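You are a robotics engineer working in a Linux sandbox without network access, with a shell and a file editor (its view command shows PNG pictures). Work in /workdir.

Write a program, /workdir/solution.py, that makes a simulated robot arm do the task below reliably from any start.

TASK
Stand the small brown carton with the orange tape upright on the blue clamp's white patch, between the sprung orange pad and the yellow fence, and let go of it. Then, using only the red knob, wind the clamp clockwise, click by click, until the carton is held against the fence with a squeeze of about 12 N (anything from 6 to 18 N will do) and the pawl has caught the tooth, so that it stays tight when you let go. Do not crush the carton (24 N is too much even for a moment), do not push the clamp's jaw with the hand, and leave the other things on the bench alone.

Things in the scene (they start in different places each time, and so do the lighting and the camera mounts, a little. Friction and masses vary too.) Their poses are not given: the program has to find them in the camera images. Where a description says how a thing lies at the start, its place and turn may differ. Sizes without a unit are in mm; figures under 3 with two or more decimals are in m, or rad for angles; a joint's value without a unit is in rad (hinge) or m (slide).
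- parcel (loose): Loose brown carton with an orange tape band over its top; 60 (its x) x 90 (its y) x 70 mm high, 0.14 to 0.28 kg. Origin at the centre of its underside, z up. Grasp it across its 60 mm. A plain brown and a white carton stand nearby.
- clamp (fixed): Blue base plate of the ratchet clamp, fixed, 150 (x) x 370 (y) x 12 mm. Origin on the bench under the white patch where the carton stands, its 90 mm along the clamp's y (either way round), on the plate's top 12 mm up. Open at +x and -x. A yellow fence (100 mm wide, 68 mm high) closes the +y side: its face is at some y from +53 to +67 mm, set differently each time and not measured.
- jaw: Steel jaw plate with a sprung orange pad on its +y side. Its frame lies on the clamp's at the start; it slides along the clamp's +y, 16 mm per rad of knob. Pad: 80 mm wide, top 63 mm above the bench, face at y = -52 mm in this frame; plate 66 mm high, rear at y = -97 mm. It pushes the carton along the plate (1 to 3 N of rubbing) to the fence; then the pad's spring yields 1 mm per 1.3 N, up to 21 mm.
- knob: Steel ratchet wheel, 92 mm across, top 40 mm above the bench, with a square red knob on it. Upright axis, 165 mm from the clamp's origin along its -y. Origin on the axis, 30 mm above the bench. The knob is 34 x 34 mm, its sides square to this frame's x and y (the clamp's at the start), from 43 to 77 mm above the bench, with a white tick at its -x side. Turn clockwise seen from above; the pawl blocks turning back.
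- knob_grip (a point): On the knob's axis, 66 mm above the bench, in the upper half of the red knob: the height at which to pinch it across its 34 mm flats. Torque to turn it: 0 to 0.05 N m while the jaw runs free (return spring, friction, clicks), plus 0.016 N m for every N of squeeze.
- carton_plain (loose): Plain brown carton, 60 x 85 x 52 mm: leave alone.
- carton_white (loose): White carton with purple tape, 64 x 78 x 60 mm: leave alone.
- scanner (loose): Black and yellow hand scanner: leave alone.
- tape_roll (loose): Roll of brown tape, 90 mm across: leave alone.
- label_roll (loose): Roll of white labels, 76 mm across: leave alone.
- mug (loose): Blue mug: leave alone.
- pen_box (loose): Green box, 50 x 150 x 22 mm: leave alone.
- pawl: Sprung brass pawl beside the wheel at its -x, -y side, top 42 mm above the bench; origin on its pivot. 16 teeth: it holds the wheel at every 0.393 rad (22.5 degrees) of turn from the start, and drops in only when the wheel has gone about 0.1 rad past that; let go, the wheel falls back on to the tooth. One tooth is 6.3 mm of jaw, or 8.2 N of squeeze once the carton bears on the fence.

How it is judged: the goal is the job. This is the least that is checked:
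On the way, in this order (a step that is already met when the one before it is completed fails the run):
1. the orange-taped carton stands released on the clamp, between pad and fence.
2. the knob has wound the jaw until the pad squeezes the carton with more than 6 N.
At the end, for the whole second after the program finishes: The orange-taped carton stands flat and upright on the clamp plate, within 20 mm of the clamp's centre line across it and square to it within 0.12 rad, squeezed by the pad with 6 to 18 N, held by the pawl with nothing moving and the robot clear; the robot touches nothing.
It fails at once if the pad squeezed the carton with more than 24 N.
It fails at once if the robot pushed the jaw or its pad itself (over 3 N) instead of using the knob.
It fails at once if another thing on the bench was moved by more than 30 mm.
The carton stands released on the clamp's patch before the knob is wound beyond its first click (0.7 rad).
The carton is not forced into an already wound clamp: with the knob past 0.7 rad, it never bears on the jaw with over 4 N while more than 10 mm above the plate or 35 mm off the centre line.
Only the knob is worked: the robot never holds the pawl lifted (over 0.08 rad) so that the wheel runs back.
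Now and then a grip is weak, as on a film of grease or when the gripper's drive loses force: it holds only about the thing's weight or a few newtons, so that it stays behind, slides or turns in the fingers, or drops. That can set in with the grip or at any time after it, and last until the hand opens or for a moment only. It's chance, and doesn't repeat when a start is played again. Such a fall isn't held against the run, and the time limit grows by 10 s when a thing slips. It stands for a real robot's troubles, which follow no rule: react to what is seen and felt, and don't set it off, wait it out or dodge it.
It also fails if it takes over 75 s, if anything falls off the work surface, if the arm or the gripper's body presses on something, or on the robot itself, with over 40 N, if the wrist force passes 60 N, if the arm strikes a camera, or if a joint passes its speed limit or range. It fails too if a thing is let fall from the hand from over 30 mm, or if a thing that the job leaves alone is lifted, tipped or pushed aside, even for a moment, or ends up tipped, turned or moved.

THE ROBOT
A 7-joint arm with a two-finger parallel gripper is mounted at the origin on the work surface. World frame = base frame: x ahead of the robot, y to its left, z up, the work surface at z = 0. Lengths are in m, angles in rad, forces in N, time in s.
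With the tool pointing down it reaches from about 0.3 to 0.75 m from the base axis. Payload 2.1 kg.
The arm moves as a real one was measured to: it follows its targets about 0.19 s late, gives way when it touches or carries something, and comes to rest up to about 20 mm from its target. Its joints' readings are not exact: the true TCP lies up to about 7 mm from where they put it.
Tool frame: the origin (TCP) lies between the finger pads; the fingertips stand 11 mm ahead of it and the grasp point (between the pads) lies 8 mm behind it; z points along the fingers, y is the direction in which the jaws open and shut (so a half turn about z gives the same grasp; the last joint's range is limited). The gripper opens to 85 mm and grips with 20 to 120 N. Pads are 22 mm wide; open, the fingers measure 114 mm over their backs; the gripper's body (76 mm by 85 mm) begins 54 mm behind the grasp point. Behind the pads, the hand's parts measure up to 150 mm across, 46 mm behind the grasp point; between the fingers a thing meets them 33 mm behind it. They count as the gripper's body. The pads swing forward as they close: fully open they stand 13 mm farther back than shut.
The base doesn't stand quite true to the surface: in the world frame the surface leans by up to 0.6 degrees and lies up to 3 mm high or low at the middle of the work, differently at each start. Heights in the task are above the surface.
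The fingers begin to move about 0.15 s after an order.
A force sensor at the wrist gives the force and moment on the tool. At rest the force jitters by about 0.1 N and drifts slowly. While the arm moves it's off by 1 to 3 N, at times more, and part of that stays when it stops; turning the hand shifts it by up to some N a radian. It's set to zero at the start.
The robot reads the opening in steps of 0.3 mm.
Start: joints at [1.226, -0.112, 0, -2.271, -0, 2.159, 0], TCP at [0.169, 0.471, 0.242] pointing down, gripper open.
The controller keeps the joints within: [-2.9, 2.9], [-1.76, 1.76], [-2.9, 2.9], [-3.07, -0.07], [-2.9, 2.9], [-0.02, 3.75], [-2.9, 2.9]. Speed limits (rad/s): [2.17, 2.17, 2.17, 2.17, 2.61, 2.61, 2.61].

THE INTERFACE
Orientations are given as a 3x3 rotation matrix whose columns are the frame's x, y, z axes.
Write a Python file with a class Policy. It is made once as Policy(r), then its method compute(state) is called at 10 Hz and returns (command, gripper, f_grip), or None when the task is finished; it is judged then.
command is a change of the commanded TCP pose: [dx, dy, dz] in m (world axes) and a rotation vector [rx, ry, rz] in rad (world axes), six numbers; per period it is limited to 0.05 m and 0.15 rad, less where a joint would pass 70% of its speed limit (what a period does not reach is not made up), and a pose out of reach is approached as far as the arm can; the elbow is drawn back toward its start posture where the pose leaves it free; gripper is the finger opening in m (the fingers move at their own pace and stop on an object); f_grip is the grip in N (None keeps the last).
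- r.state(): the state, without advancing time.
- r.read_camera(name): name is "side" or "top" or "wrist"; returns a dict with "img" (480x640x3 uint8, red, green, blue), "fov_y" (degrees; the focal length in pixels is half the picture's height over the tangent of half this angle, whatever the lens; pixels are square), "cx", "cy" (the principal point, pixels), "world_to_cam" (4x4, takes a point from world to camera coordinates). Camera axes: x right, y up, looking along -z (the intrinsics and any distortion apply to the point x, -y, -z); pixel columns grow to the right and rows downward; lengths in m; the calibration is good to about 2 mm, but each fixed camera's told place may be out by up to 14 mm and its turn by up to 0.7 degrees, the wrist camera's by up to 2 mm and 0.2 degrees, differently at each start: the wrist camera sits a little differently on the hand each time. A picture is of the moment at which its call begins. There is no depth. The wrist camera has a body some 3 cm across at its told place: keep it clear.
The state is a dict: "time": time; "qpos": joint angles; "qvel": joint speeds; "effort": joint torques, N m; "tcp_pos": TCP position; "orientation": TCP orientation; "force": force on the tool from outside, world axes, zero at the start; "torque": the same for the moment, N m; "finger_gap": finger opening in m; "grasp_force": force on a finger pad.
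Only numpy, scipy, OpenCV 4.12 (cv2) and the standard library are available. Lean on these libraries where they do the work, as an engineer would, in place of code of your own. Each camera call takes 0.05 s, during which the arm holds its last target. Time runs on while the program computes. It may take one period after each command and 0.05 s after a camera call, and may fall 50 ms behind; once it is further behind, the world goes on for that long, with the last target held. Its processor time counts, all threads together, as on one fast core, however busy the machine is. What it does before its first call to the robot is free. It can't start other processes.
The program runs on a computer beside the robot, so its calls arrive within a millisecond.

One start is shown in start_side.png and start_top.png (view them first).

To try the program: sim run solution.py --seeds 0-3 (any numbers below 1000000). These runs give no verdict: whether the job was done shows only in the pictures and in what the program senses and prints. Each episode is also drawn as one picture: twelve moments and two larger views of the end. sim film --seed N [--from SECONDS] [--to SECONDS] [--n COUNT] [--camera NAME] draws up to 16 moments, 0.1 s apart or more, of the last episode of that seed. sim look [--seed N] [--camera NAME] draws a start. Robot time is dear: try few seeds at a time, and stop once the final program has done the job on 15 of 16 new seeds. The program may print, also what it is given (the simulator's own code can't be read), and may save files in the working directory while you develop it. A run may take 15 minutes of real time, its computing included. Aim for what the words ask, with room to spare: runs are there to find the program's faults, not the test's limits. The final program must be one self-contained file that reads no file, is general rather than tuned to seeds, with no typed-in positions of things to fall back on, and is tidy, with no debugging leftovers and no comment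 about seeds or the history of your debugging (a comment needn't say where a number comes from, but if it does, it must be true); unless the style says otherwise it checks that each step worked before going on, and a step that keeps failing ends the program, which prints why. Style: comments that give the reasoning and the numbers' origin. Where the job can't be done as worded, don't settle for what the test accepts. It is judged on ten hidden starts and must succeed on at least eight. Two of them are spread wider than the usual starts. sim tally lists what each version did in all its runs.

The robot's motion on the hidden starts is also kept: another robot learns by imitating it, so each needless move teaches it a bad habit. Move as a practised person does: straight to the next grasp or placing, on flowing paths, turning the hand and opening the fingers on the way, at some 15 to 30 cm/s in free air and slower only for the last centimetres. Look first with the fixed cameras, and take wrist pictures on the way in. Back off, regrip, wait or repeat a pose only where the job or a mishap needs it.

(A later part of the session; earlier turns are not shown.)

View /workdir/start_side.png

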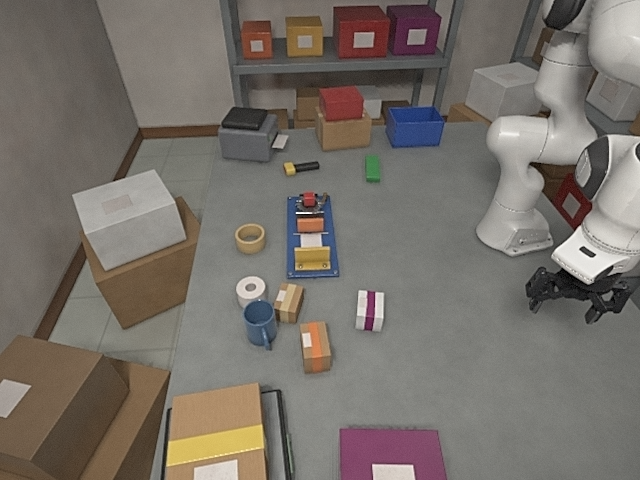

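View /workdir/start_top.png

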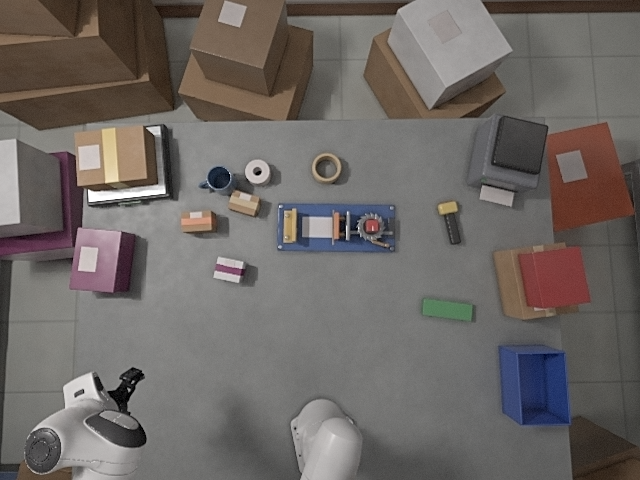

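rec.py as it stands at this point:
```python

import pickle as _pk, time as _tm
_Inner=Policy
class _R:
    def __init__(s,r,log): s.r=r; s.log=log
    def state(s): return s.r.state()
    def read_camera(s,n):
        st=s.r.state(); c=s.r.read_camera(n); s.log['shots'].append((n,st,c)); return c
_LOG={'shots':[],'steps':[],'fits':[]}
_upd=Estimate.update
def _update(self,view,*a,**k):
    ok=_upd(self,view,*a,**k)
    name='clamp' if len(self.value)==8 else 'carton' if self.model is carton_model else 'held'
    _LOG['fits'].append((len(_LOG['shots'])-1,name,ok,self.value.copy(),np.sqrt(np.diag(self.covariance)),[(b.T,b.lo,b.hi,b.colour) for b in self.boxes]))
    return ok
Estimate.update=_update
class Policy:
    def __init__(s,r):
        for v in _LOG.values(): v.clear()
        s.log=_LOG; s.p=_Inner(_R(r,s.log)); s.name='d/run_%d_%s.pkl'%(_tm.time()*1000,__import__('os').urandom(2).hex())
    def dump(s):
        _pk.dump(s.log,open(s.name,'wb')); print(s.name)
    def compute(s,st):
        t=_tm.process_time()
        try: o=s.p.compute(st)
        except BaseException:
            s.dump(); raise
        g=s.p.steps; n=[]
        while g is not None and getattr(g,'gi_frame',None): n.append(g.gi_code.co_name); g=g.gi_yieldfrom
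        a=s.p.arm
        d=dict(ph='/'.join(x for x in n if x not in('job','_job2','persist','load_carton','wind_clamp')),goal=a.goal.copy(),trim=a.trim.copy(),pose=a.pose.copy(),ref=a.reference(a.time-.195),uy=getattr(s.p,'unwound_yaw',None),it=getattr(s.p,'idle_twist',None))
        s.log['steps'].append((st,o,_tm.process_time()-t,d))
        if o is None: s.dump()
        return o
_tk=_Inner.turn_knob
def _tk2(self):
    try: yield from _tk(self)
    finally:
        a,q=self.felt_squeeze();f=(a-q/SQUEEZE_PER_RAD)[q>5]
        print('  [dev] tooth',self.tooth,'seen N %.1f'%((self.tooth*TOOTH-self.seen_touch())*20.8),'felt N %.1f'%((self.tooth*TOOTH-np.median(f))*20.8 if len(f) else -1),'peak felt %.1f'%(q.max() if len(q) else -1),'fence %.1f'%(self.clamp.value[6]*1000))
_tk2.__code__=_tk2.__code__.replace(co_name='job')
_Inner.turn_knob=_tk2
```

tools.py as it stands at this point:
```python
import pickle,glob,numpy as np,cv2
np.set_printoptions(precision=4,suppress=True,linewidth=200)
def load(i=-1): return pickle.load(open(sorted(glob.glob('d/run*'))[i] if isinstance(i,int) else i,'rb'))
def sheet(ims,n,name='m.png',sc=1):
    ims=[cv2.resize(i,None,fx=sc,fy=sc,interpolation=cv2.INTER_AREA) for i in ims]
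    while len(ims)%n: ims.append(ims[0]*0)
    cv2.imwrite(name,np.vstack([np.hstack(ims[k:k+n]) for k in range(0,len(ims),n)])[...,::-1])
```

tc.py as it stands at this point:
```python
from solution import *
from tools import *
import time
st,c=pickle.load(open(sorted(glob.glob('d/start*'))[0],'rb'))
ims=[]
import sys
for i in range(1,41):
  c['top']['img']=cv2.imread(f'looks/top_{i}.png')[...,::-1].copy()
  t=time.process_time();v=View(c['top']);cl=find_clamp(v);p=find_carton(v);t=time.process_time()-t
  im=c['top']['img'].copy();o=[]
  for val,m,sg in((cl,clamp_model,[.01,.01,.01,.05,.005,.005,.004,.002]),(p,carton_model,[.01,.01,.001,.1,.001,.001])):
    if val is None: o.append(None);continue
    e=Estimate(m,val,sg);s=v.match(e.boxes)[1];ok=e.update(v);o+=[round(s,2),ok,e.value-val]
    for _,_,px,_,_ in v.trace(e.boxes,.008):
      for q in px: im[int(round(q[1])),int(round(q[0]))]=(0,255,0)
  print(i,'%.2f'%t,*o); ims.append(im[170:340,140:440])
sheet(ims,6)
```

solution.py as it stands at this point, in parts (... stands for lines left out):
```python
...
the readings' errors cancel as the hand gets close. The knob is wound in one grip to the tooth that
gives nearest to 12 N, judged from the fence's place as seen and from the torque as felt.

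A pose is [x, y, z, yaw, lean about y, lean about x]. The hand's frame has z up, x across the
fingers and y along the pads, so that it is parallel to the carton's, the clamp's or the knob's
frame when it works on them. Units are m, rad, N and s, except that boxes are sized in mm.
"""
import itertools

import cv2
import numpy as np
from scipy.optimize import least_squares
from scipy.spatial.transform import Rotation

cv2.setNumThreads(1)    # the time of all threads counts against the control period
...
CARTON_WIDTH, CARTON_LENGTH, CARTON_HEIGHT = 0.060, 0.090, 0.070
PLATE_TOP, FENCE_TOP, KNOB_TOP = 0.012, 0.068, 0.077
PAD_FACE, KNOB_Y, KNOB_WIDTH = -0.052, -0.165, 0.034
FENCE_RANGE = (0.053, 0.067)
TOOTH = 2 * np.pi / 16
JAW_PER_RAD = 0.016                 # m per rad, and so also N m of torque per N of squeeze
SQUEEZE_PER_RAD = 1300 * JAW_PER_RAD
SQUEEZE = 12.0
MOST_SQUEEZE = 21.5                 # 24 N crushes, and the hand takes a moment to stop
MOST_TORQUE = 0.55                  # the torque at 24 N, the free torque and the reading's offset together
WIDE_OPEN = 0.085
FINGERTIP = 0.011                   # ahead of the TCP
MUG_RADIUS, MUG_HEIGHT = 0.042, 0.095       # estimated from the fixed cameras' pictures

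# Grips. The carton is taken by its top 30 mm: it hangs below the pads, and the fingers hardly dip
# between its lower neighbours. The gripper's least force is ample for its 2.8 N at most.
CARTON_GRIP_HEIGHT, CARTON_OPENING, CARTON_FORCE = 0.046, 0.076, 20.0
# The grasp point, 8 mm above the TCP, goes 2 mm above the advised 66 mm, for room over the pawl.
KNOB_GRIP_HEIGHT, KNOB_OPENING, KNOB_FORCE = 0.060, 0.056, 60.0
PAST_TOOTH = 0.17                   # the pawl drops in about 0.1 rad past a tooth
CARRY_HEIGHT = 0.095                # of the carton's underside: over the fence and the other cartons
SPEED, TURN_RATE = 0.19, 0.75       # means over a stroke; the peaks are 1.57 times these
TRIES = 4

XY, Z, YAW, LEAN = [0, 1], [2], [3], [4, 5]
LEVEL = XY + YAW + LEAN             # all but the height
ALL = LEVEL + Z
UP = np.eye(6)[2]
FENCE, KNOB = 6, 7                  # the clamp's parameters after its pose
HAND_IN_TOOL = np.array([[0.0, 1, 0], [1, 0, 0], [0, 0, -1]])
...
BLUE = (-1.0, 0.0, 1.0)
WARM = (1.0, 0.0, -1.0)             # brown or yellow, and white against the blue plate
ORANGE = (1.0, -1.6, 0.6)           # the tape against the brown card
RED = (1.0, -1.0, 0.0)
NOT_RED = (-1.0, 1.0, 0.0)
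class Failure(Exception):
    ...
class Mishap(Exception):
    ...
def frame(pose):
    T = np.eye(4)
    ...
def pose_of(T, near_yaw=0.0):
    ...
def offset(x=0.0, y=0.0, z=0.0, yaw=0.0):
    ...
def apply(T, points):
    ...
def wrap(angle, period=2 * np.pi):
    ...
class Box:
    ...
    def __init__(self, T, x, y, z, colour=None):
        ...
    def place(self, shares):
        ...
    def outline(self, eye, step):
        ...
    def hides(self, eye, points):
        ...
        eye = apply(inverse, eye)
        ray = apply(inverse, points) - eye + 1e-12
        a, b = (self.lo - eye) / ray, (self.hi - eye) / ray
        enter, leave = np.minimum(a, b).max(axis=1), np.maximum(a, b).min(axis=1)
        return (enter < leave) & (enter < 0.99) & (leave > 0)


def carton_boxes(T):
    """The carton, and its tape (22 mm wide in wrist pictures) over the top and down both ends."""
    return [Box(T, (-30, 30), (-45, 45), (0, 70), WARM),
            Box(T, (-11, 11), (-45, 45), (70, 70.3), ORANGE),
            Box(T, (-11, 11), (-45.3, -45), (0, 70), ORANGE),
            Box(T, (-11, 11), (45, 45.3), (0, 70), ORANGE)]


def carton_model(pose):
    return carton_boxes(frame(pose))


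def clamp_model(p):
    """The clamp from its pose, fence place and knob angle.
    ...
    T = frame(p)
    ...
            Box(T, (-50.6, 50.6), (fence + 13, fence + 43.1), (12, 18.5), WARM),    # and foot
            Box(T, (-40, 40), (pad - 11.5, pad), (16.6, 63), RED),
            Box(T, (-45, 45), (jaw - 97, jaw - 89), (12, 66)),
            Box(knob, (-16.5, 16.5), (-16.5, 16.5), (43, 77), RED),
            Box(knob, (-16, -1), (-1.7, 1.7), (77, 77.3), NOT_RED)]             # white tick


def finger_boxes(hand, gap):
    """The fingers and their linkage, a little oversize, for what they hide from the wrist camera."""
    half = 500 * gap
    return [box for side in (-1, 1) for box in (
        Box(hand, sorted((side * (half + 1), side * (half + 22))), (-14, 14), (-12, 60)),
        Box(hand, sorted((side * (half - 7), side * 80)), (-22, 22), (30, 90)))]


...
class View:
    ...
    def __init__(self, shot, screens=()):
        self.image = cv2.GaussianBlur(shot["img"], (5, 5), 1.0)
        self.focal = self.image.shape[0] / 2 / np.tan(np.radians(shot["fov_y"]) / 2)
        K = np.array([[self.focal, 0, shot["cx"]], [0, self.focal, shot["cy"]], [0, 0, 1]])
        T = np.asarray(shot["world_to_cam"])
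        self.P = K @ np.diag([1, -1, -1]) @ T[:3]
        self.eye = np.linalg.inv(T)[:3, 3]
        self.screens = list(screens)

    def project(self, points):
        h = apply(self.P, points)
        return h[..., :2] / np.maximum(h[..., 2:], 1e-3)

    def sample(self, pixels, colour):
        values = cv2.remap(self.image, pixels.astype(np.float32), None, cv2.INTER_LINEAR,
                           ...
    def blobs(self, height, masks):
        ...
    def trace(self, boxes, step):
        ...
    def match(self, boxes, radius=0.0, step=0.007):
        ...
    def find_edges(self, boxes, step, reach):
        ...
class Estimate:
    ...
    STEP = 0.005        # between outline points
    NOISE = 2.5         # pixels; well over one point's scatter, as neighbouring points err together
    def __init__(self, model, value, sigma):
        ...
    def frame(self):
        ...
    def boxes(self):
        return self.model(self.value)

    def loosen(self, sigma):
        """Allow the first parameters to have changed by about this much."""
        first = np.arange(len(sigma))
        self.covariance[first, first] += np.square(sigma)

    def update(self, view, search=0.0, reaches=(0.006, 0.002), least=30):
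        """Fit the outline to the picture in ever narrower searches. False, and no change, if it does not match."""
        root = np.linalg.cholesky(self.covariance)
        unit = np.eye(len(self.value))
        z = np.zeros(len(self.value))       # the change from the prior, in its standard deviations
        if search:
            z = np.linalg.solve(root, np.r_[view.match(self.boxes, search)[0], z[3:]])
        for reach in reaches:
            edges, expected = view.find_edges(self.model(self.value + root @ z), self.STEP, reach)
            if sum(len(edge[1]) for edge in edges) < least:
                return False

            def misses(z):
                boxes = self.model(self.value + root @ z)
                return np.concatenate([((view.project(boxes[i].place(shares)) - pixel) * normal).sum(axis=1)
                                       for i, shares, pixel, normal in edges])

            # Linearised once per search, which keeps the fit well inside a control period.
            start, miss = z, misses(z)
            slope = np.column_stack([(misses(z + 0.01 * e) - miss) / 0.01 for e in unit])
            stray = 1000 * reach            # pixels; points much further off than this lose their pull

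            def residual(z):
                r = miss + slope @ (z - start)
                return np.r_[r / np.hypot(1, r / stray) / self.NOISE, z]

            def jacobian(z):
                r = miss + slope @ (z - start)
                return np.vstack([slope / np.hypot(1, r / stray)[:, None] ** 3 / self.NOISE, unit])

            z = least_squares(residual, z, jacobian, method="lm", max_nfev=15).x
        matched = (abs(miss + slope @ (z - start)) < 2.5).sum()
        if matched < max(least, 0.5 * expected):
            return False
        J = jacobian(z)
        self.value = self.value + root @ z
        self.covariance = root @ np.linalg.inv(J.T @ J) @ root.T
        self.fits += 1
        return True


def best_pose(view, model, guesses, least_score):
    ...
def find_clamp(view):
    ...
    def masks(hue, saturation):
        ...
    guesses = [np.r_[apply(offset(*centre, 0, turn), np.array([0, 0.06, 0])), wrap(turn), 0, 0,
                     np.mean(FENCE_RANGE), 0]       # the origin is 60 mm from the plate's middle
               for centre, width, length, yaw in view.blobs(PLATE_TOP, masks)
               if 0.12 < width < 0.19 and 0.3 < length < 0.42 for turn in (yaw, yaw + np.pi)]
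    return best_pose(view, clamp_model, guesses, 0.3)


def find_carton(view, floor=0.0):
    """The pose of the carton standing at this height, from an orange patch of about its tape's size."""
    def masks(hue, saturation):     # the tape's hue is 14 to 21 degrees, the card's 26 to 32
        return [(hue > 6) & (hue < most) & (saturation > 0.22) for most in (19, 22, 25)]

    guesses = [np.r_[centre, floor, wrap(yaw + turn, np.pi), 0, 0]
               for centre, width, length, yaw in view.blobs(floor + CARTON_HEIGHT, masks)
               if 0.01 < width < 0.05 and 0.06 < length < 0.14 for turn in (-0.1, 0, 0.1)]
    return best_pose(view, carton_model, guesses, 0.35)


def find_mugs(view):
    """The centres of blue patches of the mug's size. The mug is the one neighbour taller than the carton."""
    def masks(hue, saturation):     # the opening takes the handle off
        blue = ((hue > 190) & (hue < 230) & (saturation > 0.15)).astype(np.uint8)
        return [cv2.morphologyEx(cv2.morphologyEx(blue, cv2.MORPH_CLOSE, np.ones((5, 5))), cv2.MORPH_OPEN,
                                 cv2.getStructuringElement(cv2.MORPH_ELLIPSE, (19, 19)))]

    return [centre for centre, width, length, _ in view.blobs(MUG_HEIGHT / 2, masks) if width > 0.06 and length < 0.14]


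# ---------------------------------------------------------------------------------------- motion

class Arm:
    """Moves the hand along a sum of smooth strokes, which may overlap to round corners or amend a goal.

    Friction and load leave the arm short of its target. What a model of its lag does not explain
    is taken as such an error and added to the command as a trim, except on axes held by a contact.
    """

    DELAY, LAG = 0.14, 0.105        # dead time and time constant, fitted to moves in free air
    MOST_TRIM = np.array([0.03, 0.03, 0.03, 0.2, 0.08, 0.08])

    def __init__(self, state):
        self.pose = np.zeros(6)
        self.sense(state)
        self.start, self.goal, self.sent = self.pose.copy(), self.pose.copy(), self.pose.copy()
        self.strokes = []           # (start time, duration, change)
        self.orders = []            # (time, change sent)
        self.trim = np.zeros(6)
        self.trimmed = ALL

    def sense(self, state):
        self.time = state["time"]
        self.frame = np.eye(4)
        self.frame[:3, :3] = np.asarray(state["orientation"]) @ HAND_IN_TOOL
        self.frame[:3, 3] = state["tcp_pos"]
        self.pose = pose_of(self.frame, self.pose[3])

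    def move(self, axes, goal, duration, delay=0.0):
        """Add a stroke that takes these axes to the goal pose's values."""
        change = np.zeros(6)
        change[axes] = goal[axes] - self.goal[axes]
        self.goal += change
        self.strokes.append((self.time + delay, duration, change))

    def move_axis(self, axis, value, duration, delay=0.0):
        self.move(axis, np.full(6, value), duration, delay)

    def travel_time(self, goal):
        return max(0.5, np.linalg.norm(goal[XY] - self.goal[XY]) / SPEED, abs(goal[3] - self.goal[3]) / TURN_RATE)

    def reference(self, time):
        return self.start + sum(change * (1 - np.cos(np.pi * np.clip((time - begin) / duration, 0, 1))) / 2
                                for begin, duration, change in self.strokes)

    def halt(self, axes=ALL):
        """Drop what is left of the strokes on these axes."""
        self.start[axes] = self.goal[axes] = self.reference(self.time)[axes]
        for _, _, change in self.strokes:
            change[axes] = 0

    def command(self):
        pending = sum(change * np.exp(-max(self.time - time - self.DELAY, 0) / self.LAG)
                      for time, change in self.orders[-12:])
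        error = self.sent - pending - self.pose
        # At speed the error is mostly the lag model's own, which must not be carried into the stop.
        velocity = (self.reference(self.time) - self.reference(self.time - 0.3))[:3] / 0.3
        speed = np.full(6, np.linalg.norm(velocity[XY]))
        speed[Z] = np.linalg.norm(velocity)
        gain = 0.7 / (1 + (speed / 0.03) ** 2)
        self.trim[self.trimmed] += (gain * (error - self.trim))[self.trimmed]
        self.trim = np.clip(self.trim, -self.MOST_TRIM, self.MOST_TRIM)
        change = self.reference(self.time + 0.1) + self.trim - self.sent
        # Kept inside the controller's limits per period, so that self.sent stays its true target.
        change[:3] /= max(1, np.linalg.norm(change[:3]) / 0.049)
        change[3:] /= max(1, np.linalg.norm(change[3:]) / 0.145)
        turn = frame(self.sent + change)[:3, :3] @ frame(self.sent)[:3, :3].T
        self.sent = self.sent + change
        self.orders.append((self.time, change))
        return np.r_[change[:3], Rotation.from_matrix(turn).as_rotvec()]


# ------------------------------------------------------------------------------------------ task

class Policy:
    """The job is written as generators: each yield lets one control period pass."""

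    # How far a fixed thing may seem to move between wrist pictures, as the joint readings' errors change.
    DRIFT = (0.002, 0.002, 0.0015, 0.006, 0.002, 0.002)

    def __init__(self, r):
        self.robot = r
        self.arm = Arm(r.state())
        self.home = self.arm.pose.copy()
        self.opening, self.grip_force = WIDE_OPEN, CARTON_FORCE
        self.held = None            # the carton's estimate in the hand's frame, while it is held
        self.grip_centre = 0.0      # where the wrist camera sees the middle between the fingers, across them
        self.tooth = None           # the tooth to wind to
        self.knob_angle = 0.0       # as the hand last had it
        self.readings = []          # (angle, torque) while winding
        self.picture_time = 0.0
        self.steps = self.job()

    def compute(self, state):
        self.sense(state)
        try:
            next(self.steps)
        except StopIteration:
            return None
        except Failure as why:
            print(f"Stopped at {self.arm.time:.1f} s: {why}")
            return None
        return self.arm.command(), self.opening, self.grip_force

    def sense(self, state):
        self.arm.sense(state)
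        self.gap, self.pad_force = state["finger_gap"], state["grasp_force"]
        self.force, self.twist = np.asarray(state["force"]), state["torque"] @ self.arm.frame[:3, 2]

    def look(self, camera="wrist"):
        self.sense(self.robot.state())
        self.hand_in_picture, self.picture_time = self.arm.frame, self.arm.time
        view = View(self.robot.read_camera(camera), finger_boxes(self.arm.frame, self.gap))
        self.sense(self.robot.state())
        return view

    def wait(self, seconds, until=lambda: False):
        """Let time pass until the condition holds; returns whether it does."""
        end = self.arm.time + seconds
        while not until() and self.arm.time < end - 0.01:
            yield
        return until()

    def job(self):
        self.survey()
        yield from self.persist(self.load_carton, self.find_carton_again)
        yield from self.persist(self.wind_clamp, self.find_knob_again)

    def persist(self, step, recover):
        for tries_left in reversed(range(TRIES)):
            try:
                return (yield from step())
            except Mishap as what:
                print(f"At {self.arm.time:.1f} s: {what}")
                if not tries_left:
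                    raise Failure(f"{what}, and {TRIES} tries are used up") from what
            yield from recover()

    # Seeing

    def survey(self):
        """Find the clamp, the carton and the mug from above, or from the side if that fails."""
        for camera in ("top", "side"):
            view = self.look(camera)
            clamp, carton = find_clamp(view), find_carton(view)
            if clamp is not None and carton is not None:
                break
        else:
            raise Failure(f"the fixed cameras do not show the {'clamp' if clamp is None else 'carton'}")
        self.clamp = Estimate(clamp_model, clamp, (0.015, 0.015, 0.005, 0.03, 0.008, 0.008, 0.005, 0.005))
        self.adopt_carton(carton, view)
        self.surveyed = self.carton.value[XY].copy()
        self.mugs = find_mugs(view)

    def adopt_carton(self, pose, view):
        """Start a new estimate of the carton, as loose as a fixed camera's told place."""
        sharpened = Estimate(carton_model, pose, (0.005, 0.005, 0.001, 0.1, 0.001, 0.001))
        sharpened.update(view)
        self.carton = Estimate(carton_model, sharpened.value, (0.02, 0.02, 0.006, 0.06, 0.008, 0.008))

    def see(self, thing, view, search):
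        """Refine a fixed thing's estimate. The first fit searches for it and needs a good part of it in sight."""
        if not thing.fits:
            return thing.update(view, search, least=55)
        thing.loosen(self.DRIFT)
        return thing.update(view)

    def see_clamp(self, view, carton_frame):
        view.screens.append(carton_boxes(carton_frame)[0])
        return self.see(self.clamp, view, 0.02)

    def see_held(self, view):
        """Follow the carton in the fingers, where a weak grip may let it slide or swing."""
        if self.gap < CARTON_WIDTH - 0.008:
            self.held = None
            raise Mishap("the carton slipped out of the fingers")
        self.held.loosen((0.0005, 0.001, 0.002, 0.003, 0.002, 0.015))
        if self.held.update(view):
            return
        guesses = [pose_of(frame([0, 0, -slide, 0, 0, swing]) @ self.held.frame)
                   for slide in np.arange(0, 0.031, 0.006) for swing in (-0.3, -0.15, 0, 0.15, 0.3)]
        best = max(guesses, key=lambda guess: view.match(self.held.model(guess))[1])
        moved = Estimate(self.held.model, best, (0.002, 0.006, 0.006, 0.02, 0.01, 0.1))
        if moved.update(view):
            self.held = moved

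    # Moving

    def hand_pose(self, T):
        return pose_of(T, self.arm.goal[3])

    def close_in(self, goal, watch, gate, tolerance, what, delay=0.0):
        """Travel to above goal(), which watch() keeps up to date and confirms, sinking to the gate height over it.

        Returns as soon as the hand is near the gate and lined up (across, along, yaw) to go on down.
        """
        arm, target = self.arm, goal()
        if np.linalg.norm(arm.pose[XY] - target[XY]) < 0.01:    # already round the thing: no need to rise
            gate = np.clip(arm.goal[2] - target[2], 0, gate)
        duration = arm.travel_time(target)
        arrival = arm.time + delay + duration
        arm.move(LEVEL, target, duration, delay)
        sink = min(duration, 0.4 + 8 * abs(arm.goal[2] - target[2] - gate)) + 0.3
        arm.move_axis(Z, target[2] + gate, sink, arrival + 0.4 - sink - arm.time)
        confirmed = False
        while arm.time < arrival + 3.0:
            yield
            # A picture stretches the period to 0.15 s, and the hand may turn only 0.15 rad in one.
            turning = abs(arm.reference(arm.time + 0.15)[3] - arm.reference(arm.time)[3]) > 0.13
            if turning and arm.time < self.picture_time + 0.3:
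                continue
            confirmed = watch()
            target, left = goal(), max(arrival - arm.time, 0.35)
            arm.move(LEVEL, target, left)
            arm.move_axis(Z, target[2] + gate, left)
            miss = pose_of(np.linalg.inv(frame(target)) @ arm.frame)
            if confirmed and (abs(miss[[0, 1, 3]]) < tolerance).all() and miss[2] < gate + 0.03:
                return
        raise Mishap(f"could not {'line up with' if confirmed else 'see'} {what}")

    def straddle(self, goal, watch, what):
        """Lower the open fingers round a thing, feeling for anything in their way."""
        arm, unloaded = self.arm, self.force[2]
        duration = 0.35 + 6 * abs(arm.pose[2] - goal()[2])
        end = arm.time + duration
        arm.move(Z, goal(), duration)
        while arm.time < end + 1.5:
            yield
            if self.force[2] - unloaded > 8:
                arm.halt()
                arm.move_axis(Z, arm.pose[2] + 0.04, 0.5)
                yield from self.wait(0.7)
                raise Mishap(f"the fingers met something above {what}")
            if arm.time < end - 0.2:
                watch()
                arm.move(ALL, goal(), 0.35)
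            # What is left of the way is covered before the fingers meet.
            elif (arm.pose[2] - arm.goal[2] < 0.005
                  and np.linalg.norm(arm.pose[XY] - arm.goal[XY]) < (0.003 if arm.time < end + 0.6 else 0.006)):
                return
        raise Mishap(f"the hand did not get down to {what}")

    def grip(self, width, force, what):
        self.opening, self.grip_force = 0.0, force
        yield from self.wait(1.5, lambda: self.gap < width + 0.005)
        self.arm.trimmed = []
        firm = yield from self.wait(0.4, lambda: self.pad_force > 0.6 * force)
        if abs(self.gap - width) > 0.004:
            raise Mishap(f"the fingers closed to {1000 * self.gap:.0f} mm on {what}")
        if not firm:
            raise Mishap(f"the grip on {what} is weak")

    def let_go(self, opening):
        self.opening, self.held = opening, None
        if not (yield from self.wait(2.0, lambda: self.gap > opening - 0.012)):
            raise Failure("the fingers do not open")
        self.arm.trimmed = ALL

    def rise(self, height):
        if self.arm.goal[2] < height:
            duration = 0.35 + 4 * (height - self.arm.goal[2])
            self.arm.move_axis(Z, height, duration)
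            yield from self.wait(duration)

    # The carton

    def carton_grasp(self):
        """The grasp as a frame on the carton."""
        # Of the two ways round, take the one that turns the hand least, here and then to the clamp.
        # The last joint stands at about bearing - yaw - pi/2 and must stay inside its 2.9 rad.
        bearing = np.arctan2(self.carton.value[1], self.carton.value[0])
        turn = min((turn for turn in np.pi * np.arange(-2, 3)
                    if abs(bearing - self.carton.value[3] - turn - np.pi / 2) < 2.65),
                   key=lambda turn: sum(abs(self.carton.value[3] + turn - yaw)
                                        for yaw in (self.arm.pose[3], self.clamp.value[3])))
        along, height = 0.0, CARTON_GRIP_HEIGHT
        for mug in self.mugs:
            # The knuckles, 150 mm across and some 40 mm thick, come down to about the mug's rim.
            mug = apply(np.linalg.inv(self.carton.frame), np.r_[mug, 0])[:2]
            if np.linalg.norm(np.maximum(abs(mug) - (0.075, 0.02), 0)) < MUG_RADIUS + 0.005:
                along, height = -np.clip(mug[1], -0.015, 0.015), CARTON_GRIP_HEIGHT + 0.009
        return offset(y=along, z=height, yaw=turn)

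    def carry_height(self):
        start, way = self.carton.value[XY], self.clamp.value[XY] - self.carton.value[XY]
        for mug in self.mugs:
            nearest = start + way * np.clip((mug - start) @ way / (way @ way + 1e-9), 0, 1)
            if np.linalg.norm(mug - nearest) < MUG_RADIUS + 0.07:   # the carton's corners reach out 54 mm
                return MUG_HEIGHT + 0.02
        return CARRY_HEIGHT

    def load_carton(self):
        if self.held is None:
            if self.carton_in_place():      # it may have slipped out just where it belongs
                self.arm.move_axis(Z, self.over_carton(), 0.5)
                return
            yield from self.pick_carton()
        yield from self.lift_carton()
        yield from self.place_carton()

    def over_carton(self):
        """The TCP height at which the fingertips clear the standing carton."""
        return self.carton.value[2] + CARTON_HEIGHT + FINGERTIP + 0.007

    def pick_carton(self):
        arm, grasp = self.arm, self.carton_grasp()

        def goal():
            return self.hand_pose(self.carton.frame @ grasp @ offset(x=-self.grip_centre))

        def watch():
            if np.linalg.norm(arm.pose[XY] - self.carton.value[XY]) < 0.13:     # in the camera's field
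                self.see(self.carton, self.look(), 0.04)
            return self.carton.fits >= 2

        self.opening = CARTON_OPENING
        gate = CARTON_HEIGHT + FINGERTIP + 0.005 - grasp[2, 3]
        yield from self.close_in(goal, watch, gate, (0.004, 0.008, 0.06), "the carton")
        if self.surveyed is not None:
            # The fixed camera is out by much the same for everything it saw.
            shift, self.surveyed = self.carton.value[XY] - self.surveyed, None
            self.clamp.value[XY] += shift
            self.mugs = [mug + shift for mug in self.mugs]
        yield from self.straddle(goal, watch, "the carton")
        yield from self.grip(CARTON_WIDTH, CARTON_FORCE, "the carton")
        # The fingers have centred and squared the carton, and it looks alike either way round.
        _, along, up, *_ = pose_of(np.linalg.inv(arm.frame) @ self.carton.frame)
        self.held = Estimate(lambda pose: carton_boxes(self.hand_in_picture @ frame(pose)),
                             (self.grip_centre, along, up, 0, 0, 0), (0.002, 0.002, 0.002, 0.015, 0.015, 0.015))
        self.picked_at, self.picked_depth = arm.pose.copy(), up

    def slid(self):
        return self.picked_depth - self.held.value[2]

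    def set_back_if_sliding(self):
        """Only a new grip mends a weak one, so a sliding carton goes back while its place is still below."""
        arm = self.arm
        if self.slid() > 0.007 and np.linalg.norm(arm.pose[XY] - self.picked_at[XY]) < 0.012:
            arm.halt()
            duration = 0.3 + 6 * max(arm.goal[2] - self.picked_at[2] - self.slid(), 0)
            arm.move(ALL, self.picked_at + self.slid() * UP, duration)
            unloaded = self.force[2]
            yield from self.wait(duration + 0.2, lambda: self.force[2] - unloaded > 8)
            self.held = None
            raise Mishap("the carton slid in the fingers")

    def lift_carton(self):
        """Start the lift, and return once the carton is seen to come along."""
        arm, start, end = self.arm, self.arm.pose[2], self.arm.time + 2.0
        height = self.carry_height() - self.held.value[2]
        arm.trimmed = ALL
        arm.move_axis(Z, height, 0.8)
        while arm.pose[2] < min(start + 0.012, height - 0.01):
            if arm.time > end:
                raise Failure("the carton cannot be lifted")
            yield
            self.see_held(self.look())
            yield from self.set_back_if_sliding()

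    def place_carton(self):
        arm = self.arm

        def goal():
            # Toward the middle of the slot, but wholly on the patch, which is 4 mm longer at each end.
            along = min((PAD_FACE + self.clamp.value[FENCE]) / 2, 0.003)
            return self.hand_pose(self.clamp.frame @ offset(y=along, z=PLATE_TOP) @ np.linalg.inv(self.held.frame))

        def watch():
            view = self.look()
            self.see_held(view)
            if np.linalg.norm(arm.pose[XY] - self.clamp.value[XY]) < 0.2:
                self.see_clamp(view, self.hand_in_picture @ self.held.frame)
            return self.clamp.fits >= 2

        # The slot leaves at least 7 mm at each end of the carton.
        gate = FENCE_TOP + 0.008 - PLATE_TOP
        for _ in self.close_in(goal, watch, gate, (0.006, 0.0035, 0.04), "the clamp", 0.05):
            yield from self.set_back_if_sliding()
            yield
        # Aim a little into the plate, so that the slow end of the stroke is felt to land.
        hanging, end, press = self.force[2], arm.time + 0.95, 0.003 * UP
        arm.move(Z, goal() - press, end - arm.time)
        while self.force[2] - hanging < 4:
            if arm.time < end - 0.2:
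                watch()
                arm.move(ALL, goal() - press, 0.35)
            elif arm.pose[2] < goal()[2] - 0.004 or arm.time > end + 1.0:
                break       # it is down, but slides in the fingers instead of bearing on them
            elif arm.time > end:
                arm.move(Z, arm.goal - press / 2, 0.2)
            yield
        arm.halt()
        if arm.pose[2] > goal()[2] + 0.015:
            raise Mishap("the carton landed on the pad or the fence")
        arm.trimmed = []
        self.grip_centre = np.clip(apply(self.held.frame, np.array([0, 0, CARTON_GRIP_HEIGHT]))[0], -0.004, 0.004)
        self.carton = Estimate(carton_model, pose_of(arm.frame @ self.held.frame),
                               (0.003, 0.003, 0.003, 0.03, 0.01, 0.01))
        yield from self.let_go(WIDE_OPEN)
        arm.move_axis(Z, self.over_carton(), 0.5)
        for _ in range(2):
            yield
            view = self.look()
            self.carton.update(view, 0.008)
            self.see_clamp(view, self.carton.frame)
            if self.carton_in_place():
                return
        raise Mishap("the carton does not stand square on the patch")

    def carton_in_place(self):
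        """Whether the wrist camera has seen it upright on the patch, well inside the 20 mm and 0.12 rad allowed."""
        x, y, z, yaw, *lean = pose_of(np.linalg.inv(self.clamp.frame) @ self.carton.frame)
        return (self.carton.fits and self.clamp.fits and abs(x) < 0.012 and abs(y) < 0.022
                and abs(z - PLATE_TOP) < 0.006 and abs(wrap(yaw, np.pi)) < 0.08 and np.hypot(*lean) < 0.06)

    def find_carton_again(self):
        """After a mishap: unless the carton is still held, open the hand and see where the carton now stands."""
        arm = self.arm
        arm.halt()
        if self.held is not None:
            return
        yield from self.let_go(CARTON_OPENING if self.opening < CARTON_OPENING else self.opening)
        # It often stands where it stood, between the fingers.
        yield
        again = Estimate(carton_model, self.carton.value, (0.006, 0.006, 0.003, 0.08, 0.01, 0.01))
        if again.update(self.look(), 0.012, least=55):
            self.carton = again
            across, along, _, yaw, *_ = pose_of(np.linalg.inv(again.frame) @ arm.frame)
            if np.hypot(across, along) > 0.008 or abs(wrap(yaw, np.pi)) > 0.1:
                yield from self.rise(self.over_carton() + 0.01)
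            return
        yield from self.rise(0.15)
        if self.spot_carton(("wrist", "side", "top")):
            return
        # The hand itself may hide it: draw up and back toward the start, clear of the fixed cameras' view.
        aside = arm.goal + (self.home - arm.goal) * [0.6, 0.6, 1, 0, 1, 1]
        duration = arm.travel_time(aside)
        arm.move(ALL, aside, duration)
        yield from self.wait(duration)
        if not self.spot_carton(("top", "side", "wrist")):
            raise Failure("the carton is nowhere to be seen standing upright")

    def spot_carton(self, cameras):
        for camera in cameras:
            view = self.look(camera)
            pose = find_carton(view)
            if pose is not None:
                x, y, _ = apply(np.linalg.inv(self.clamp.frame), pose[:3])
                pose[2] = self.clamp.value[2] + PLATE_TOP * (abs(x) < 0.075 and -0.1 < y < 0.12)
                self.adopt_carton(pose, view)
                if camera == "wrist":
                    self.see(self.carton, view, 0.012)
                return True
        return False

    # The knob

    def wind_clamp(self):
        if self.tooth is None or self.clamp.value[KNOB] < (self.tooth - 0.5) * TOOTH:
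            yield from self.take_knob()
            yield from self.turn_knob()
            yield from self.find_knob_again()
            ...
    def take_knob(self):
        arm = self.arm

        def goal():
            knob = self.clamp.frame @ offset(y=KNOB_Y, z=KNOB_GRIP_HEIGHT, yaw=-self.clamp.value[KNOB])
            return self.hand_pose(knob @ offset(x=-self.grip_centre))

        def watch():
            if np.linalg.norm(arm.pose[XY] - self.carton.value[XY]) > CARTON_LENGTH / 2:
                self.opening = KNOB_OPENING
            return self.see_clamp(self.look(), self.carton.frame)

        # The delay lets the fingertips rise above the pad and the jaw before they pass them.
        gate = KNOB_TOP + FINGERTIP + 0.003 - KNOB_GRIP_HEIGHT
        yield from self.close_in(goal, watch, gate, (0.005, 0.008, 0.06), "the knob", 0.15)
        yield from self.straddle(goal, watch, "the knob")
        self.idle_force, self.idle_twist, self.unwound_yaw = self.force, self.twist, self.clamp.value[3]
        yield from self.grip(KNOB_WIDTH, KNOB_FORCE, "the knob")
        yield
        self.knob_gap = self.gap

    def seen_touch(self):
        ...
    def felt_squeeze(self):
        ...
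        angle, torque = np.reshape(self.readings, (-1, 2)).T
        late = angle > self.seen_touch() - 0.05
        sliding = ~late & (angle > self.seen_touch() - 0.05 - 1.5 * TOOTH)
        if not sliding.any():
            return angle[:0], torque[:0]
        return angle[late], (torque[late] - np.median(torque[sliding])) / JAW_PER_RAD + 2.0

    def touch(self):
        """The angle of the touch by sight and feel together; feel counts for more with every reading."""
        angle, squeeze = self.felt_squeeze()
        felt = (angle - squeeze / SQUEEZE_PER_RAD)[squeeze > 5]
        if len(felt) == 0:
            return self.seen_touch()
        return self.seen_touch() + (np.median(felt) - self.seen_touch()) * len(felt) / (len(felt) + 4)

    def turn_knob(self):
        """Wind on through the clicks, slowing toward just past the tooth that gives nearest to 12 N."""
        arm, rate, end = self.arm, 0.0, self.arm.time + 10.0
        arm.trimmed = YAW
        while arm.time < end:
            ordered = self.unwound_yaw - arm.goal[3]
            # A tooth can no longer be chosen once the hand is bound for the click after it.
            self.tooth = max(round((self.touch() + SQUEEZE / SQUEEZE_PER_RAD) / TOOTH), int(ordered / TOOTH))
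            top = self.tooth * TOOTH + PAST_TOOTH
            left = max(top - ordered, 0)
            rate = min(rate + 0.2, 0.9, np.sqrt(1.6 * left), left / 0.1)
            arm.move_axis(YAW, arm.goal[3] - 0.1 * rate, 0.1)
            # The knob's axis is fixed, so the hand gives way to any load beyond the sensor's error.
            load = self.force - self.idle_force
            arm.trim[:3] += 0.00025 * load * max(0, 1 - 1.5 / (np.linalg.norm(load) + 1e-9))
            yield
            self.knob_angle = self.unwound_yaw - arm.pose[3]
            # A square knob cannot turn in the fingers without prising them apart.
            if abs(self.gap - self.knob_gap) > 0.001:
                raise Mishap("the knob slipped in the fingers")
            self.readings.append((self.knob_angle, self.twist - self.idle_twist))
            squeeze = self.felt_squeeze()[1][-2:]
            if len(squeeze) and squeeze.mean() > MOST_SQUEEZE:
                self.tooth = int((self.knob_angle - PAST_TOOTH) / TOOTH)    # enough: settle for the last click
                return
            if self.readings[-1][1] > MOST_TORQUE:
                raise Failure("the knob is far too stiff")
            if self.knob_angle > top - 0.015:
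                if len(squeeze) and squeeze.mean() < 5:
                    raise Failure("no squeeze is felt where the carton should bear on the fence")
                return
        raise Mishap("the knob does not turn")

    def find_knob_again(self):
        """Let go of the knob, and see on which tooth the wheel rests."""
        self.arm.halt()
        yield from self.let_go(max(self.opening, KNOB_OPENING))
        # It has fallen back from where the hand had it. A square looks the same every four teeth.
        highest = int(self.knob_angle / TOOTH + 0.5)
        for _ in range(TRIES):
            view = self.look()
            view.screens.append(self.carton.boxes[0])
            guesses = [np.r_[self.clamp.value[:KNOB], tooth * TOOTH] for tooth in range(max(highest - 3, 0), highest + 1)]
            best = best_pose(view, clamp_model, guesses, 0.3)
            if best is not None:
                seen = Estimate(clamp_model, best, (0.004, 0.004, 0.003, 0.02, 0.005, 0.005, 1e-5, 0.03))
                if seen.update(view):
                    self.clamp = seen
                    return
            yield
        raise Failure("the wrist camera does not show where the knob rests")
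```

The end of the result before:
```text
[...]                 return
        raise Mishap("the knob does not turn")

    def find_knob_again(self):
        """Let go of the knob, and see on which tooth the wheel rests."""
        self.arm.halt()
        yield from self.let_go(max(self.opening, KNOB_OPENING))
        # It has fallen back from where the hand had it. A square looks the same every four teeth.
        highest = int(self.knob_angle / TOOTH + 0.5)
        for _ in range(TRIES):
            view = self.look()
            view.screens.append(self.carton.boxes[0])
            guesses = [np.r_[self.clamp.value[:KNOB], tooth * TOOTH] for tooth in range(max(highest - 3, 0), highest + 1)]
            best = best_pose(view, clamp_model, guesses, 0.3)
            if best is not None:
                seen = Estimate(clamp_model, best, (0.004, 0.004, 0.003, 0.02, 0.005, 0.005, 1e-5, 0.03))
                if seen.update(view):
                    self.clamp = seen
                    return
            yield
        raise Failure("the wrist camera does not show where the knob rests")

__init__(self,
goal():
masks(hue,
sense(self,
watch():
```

```bash
cd /workdir; python3 - <<'E'
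s=open('solution.py').read()
def rep(a,b):
    global s
    assert s.count(a)==1,(a,s.count(a)); s=s.replace(a,b)
def between(a,b,new):
    global s
    i=s.index(a); j=s.index(b,i); s=s[:i]+new+s[j:]
between("def carton_boxes","def carton_model",'''def carton_boxes(T):
    """The carton, and the tape on its top (22 mm wide in wrist pictures)."""
    return [Box(T, (-30, 30), (-45, 45), (0, 70), WARM),
            Box(T, (-11, 11), (-45, 45), (70, 70.3), ORANGE)]


''')
rep("KNOB_FORCE = 0.060, 0.056, 60.0","KNOB_FORCE = 0.060, 0.062, 60.0")
rep("        self.screens = list(screens)\n","        self.screens = list(screens)\n\n    def behind(self, boxes):\n        \"\"\"The same view, with these boxes in the way as well.\"\"\"\n        view = copy.copy(self)\n        view.screens = self.screens + boxes\n        return view\n")
rep("import itertools\n","import copy\nimport itertools\n")
rep("    def update(self, view, search=0.0, reaches=(0.006, 0.002), least=30):","    def update(self, view, search=0.0, least=30):")
rep("        for reach in reaches:","        for reach in (0.006, 0.002):")
between("def find_carton(","def find_mugs",'''def find_carton(view, clamp):
    """The carton's pose, from an orange patch of about its tape's size on the bench or the clamp's plate."""
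    def masks(hue, saturation):     # the tape's hue is 14 to 21 degrees, the card's 26 to 32
        return [(hue > 6) & (hue < most) & (saturation > 0.22) for most in (19, 22, 25)]

    guesses = []
    for centre, width, length, yaw in view.blobs(CARTON_HEIGHT, masks):
        if 0.01 < width < 0.05 and 0.06 < length < 0.15:
            x, y, _ = apply(np.linalg.inv(frame(clamp)), np.r_[centre, 0])
            on_plate = abs(x) < 0.075 and -0.25 < y < 0.13
            if not (on_plate and y < PAD_FACE + 0.02):      # that would be the orange pad
                guesses += [np.r_[centre, clamp[2] + PLATE_TOP * on_plate, wrap(yaw + turn, np.pi), 0, 0]
                            for turn in (-0.1, 0, 0.1)]
    return best_pose(view.behind(clamp_uprights(clamp)), carton_model, guesses, 0.35)


''')
rep("def finger_boxes",'''def clamp_uprights(p):
    """The parts of the clamp that can hide some of the carton."""
    return [box for box in clamp_model(p) if box.hi[2] - box.lo[2] > 0.03]


def finger_boxes''')
between("    def halt(","    def command",'''    def halt(self):
        """Drop what is left of the strokes."""
        self.start = self.reference(self.time)
        self.goal, self.strokes = self.start.copy(), []

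''')
rep("    def command(self):\n",'''    def command(self):
        """The change of the controller's target for this period."""
        while self.strokes and self.strokes[0][0] + self.strokes[0][1] < self.time - 0.3:
            self.start = self.start + self.strokes.pop(0)[2]
''')
between("    def survey","    def see_held",'''    def survey(self):
        """Find the clamp, the carton and the mug from above, or from the side if that fails."""
        for camera in ("top", "side"):
            view = self.look(camera)
            found = find_clamp(view)
            if found is None:
                continue
            fit = Estimate(clamp_model, found, (0.01, 0.01, 0.01, 0.05, 0.005, 0.005, 0.005, 0.001))
            fit.update(view)
            # Only the place, the turn and the fence are kept, as loosely as a fixed camera warrants.
            self.clamp = Estimate(clamp_model, fit.value * (1, 1, 0, 1, 0, 0, 1, 0),
                                  (0.015, 0.015, 0.005, 0.03, 0.008, 0.008, 0.003, 0.005))
            if self.spot_carton(view):
                self.surveyed, self.mugs = self.carton.value[XY].copy(), find_mugs(view)
                return
        raise Failure(f"the fixed cameras do not show the {'clamp' if found is None else 'carton'}")

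    def spot_carton(self, view, lean=0.008):
        """Look for the carton anywhere in the picture, and start a new, loose estimate of it."""
        found = find_carton(view, self.clamp.value)
        if found is None:
            return False
        fit = Estimate(carton_model, found, (0.005, 0.005, 0.002, 0.1, lean, lean))
        if not fit.update(view.behind(clamp_uprights(self.clamp.value))):
            return False
        self.carton = Estimate(carton_model, fit.value, (0.02, 0.02, 0.006, 0.06, lean, lean))
        return True

    def see(self, thing, view, search):
        """Refine a fixed thing's estimate. The first fits search for it and need a good part of it in sight."""
        if thing.fits:
            thing.loosen(self.DRIFT)
        if thing.fits < 3:
            return thing.update(view, 0.012 if thing.fits else search, least=50)
        return thing.update(view)

    def see_carton(self, view, search):
        return self.see(self.carton, view.behind(clamp_uprights(self.clamp.value)), search)

    def see_clamp(self, view, carton_frame):
        return self.see(self.clamp, view.behind(carton_boxes(carton_frame)), 0.02)

''')
rep("        self.held.loosen((0.0005","        view = view.behind(clamp_uprights(self.clamp.value))\n        self.held.loosen((0.0005")
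rep("self.see(self.carton, self.look(), 0.04)","self.see_carton(self.look(), 0.04)")
rep("            self.carton.update(view, 0.008)\n","            self.see_carton(view, 0.008)\n")
rep("    def straddle(self, goal, watch, what):","    def straddle(self, goal, watch, tolerance, what):")
rep("< (0.003 if arm.time < end + 0.6 else 0.006)):","< tolerance * (1 + (arm.time > end + 0.5))):")
rep('watch, "the carton")','watch, 0.006, "the carton")');rep('watch, "the knob")','watch, 0.003, "the knob")')
between("        if self.slid() > 0.007 and","    def lift_carton",'''        if self.slid() < 0.007 or np.linalg.norm(arm.pose[XY] - self.picked_at[XY]) > 0.012:
            return
        arm.halt()
        stopped = arm.time + 0.3    # the hand runs on, and its fingers may come off the carton meanwhile
        while arm.time < stopped + 2.5:
            yield
            self.see_held(self.look())
            if arm.time > stopped:
                down = self.picked_at + self.slid() * UP
                if arm.pose[2] < down[2] + 0.005:
                    self.held = None
                    break
                arm.move(ALL, down, 0.7)
        raise Mishap("the carton slid in the fingers")

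''')
rep("        while self.force[2] - hanging < 4:\n","        # The reading is up to 3 N out in motion, so only a firm push counts before the plate is near.\n        while self.force[2] - hanging < (4 if arm.pose[2] < goal()[2] + 0.005 else 8):\n")
rep("        if arm.pose[2] > goal()[2] + 0.015:","        if arm.pose[2] > goal()[2] + 0.012:")
between("        yield from self.let_go(CARTON_OPENING if","    # The knob\n",'''        yield from self.let_go(max(self.opening, CARTON_OPENING))
        # It often stands where it last stood, between the fingers.
        yield
        self.carton = Estimate(carton_model, self.carton.value, (0.006, 0.006, 0.003, 0.08, 0.01, 0.01))
        if self.see_carton(self.look(), 0.012):
            across, along, _, yaw, *_ = pose_of(np.linalg.inv(self.carton.frame) @ arm.frame)
            if np.hypot(across, along) > 0.008 or abs(wrap(yaw, np.pi)) > 0.1:
                yield from self.rise(self.over_carton() + 0.01)
            return
        yield from self.rise(0.15)
        view = self.look()
        if self.spot_carton(view, lean=0.08):       # it may stand with an edge on the plate
            self.see_carton(view, 0.008)
            return
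        if any(self.spot_carton(self.look(camera), lean=0.08) for camera in ("top", "side")):
            return
        # The hand itself may hide it: draw up and back toward the start, out of the fixed cameras' way.
        aside = arm.goal + (self.home - arm.goal) * [0.6, 0.6, 1, 0, 1, 1]
        duration = arm.travel_time(aside)
        arm.move(ALL, aside, duration)
        yield from self.wait(duration)
        if not any(self.spot_carton(self.look(camera), lean=0.08) for camera in ("top", "side")):
            raise Failure("the carton is nowhere to be seen standing upright")

''')
between("    def touch(self)","    def turn_knob",'''    def touch(self):
        """The angle of the touch by sight and feel together, each weighed by its variance."""
        seen = self.seen_touch()
        angle, squeeze = self.felt_squeeze()
        felt = (angle - squeeze / SQUEEZE_PER_RAD)[squeeze > 5]
        if len(felt) == 0:
            return seen
        # Against measured spring compressions, sight is good to about 0.03 rad and feel to 0.05.
        # A large disagreement more likely means that an edge was mistaken, so it counts against sight.
        difference = np.median(felt) - seen
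        sight = self.clamp.covariance[FENCE, FENCE] / JAW_PER_RAD ** 2 + 0.03 ** 2 + (difference / 3) ** 2
        feel = 0.05 ** 2 * (1 + 2 / len(felt))
        return seen + difference * sight / (sight + feel)

''')
between("        for _ in range(TRIES):\n            view = self.look()\n            view.screens","            if best is not None",'''        teeth = range(max(highest - 3, 0), highest + 1)
        fence_sigma = np.sqrt(self.clamp.covariance[FENCE, FENCE])
        for _ in range(TRIES):
            view = self.look().behind(self.carton.boxes)
            best = best_pose(view, clamp_model, [np.r_[self.clamp.value[:KNOB], n * TOOTH] for n in teeth], 0.3)
''')
rep("0.005, 0.005, 1e-5, 0.03))\n                if seen.update(view):\n                    self.clamp = seen\n","0.005, 0.005, fence_sigma, 0.03))\n                if seen.update(view):\n                    seen.fits, self.clamp = self.clamp.fits, seen\n")
open('solution.py','w').write(s)
s=open('rec.py').read()
s=s.replace("        _pk.dump(s.log","        s.log['shots'][:]=[(n,st,{**c,'img':cv2.imencode('.png',c['img'],[cv2.IMWRITE_PNG_COMPRESSION,1])[1]}) for n,st,c in s.log['shots']]\n        _pk.dump(s.log")
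open('rec.py','w').write(s)
s=open('tools.py').read()
s=s.replace("def load(i=-1): return pickle","def load(i=-1):\n    L=_load(i)\n    for n,s,c in L['shots']:\n        if c['img'].ndim<3: c['img']=cv2.imdecode(c['img'],1)\n    return L\ndef _load(i): return pickle")
open('tools.py','w').write(s)
E
cat > tc.py <<'E'
from solution import *
from tools import *
st,c=pickle.load(open(sorted(glob.glob('d/start*'))[0],'rb'))
class R:
    def state(s): return st
    def read_camera(s,n): return c[n]
ims=[]
for i in range(1,41):
  c['top']['img']=cv2.imread(f'looks/top_{i}.png')[...,::-1].copy()
  p=Policy(R());p.survey();g=p.carton_grasp()
  print(i,'fence %.1f'%(p.clamp.value[6]*1000),p.carton.value[:4],p.mugs,g[1:3,3],p.carry_height())
print('side only',end=' ');c['top']['img']*=0;p=Policy(R());p.survey();print(p.carton.value,p.clamp.value,p.mugs)
sh=pickle.load(open('s12.pkl','rb'));c['top']=sh[0][2];p=Policy(R());p.survey()
for n,s,cc in sh[36:41]+sh[-3:]:
    v=View(cc,finger_boxes(Arm(s).frame,s['finger_gap']));p.clamp.fits=0;p.clamp.loosen([.02,.02]);r=p.see(p.clamp,v,.04)
    ok=p.spot_carton(v,.08);print(s['time'],r,ok,pose_of(np.linalg.inv(p.clamp.frame)@p.carton.frame))
E
python3 tc.py
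```

```text
1 fence 57.7 [ 0.5248  0.2993 -0.0003 -1.3062] [array([0.6657, 0.4172]), array([ 0.186, -0.552])] [0.    0.046] 0.095
2 fence 60.6 [ 0.5194  0.1773 -0.0001  0.8895] [array([0.7294, 0.3762])] [0.    0.046] 0.095
3 fence 58.4 [ 0.4827  0.24   -0.0003 -0.0244] [array([0.7366, 0.3408]), array([ 0.185, -0.554])] [0.    0.046] 0.095
4 fence 58.1 [ 0.5023  0.3704 -0.0004  0.3633] [array([0.6617, 0.3569])] [0.    0.046] 0.095
5 fence 57.3 [ 0.3261  0.3979 -0.0001  0.6643] [array([0.7156, 0.3682]), array([ 0.188, -0.548])] [0.    0.046] 0.095
6 fence 61.3 [ 0.5808  0.1773 -0.0002  1.2349] [array([0.728 , 0.4058])] [0.    0.046] 0.095
7 fence 63.6 [ 0.4755  0.3471 -0.0003 -0.9186] [array([0.6863, 0.3284])] [0.    0.046] 0.095
8 fence 59.2 [ 0.4348  0.2347 -0.0002 -0.5686] [array([0.6908, 0.3516])] [0.    0.046] 0.095
9 fence 62.4 [ 0.5484  0.3734 -0.0004  0.7201] [array([0.6712, 0.3846]), array([ 0.186, -0.552])] [0.    0.046] 0.095
10 fence 54.1 [ 0.509   0.2025 -0.0003  1.1298] [array([0.771, 0.355]), array([ 0.188, -0.532])] [0.    0.046] 0.095
11 fence 62.5 [ 0.582   0.2988 -0.0002  0.019 ] [array([0.68 , 0.343]), array([ 0.181, -0.559])] [-0.015  0.055] 0.115
12 fence 57.3 [ 0.4773  0.3055 -0.0002 -0.5241] [array([0.7256, 0.4017])] [0.    0.046] 0.095
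13 fence 63.4 [ 0.5771  0.2157 -0.0003  0.2646] [array([0.6738, 0.3956]), array([ 0.188, -0.55 ])] [0.    0.046] 0.095
14 fence 60.4 [ 0.601   0.3648 -0.0002 -0.6919] [array([0.735, 0.393]), array([ 0.188, -0.539])] [0.    0.046] 0.095
15 fence 55.9 [ 0.4543  0.3849 -0.0003 -1.0518] [array([0.6815, 0.3411]), array([ 0.184, -0.552])] [0.    0.046] 0.095
16 fence 53.9 [ 0.3211  0.377  -0.0002 -1.2414] [array([0.6863, 0.3637])] [0.    0.046] 0.095
17 fence 57.6 [ 0.5855  0.4242 -0.0002  1.3955] [array([0.7274, 0.3642])] [0.    0.046] 0.095
18 fence 60.3 [ 0.5388  0.2066 -0.0003 -0.9296] [array([0.7658, 0.3069]), array([ 0.187, -0.549])] [0.    0.046] 0.095
19 fence 60.9 [ 0.4349  0.3303 -0.0002 -1.1979] [array([0.7195, 0.3565])] [0.    0.046] 0.095
20 fence 54.9 [ 0.51    0.3177 -0.0001  1.267 ] [array([0.7541, 0.3865]), array([ 0.191, -0.537])] [0.    0.046] 0.095
21 fence 62.5 [ 0.5504  0.321  -0.0002  0.8441] [array([0.7082, 0.3624]), array([ 0.184, -0.544])] [0.    0.046] 0.095
22 fence 63.4 [ 0.5348  0.3406 -0.0001  0.7962] [array([0.6918, 0.3714]), array([ 0.182, -0.565])] [0.    0.046] 0.095
23 fence 62.3 [ 0.5373  0.3329 -0.0003 -0.4843] [array([0.7299, 0.3456]), array([ 0.189, -0.541])] [0.    0.046] 0.095
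24 fence 59.8 [ 0.5774  0.2063 -0.0002  0.5139] [array([0.7263, 0.3487])] [0.    0.046] 0.095
25 fence 56.4 [ 0.3808  0.2686 -0.0002  1.1307] [array([0.7466, 0.3598]), array([ 0.199, -0.552])] [0.    0.046] 0.095
26 fence 59.7 [ 0.4959  0.4809 -0.0003  1.1586] [array([0.756 , 0.3566]), array([ 0.182, -0.543])] [0.    0.046] 0.095
27 fence 60.7 [ 0.4933  0.3218 -0.0002  0.0483] [array([0.729, 0.369]), array([ 0.188, -0.55 ])] [0.    0.046] 0.095
28 fence 56.9 [ 0.5055  0.2959 -0.0001  0.0197] [array([0.674, 0.325])] [0.    0.046] 0.095
29 fence 53.5 [ 0.4332  0.234  -0.0001  1.3107] [array([0.6674, 0.3286]), array([ 0.183, -0.568])] [0.    0.046] 0.095
30 fence 64.1 [ 0.5458  0.3845 -0.0003 -0.9713] [array([0.6674, 0.3669])] [0.    0.046] 0.095
31 fence 54.2 [ 0.4644  0.3535 -0.0003  0.1443] [array([0.705, 0.374])] [0.    0.046] 0.095
32 fence 64.5 [ 0.5829  0.2367 -0.0002 -0.2088] [array([0.7914, 0.3871]), array([ 0.196, -0.554])] [0.    0.046] 0.095
33 fence 58.2 [ 0.3799  0.3299 -0.     -0.2733] [array([0.742 , 0.3593]), array([ 0.182, -0.553])] [0.    0.046] 0.095
34 fence 61.7 [ 0.4597  0.2843 -0.0002  0.0716] [array([0.706, 0.36 ])] [0.    0.046] 0.095
35 fence 54.4 [ 0.6069  0.3513 -0.0003 -1.3121] [array([0.7342, 0.3476]), array([ 0.181, -0.562])] [0.    0.046] 0.095
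36 fence 59.6 [ 0.5474  0.4526 -0.0002 -0.1094] [array([0.717, 0.383]), array([ 0.184, -0.535])] [0.    0.046] 0.095
37 fence 59.2 [ 0.536   0.1572 -0.0001  1.3745] [array([0.6505, 0.3125])] [0.    0.046] 0.095
38 fence 54.8 [ 0.5519  0.2984 -0.0003  0.4453] [array([0.6821, 0.3905]), array([ 0.187, -0.552])] [0.    0.046] 0.095
39 fence 62.0 [ 0.5836  0.3345 -0.0003 -1.1782] [array([0.6736, 0.4232]), array([ 0.188, -0.543])] [0.    0.046] 0.095
40 fence 63.4 [ 0.548   0.3315 -0.0002 -0.0766] [array([0.812, 0.282])] [0.    0.046] 0.095
side only [ 0.5321  0.278  -0.0004 -1.3074  0.0006 -0.0011] [ 0.442   0.0542 -0.      0.2145  0.      0.      0.0604  0.    ] [array([0.669, 0.394]), array([ 0.197, -0.532])]
8.1333 True False [-0.0277  0.3601  0.0019 -0.3642  0.0047  0.0098]
8.7833 True False [-0.0296  0.3631  0.0066 -0.3618  0.0136  0.0197]
8.9333 True True [ 0.0004  0.0012  0.0157 -0.0028 -0.0036  0.0108]
9.0833 True True [-0.0016  0.0042  0.0153 -0.0022  0.0286  0.058 ]
9.2333 True True [-0.0001  0.0013  0.0158 -0.0031  0.006   0.0131]
14.1833 True True [-0.0026  0.0017  0.011   0.0125  0.081   0.0183]
14.8333 True True [-0.0027  0.0023  0.0157  0.0053  0.0407  0.0171]
15.0583 True False [-0.0028  0.0031  0.0158  0.0057  0.0405  0.0179]
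```

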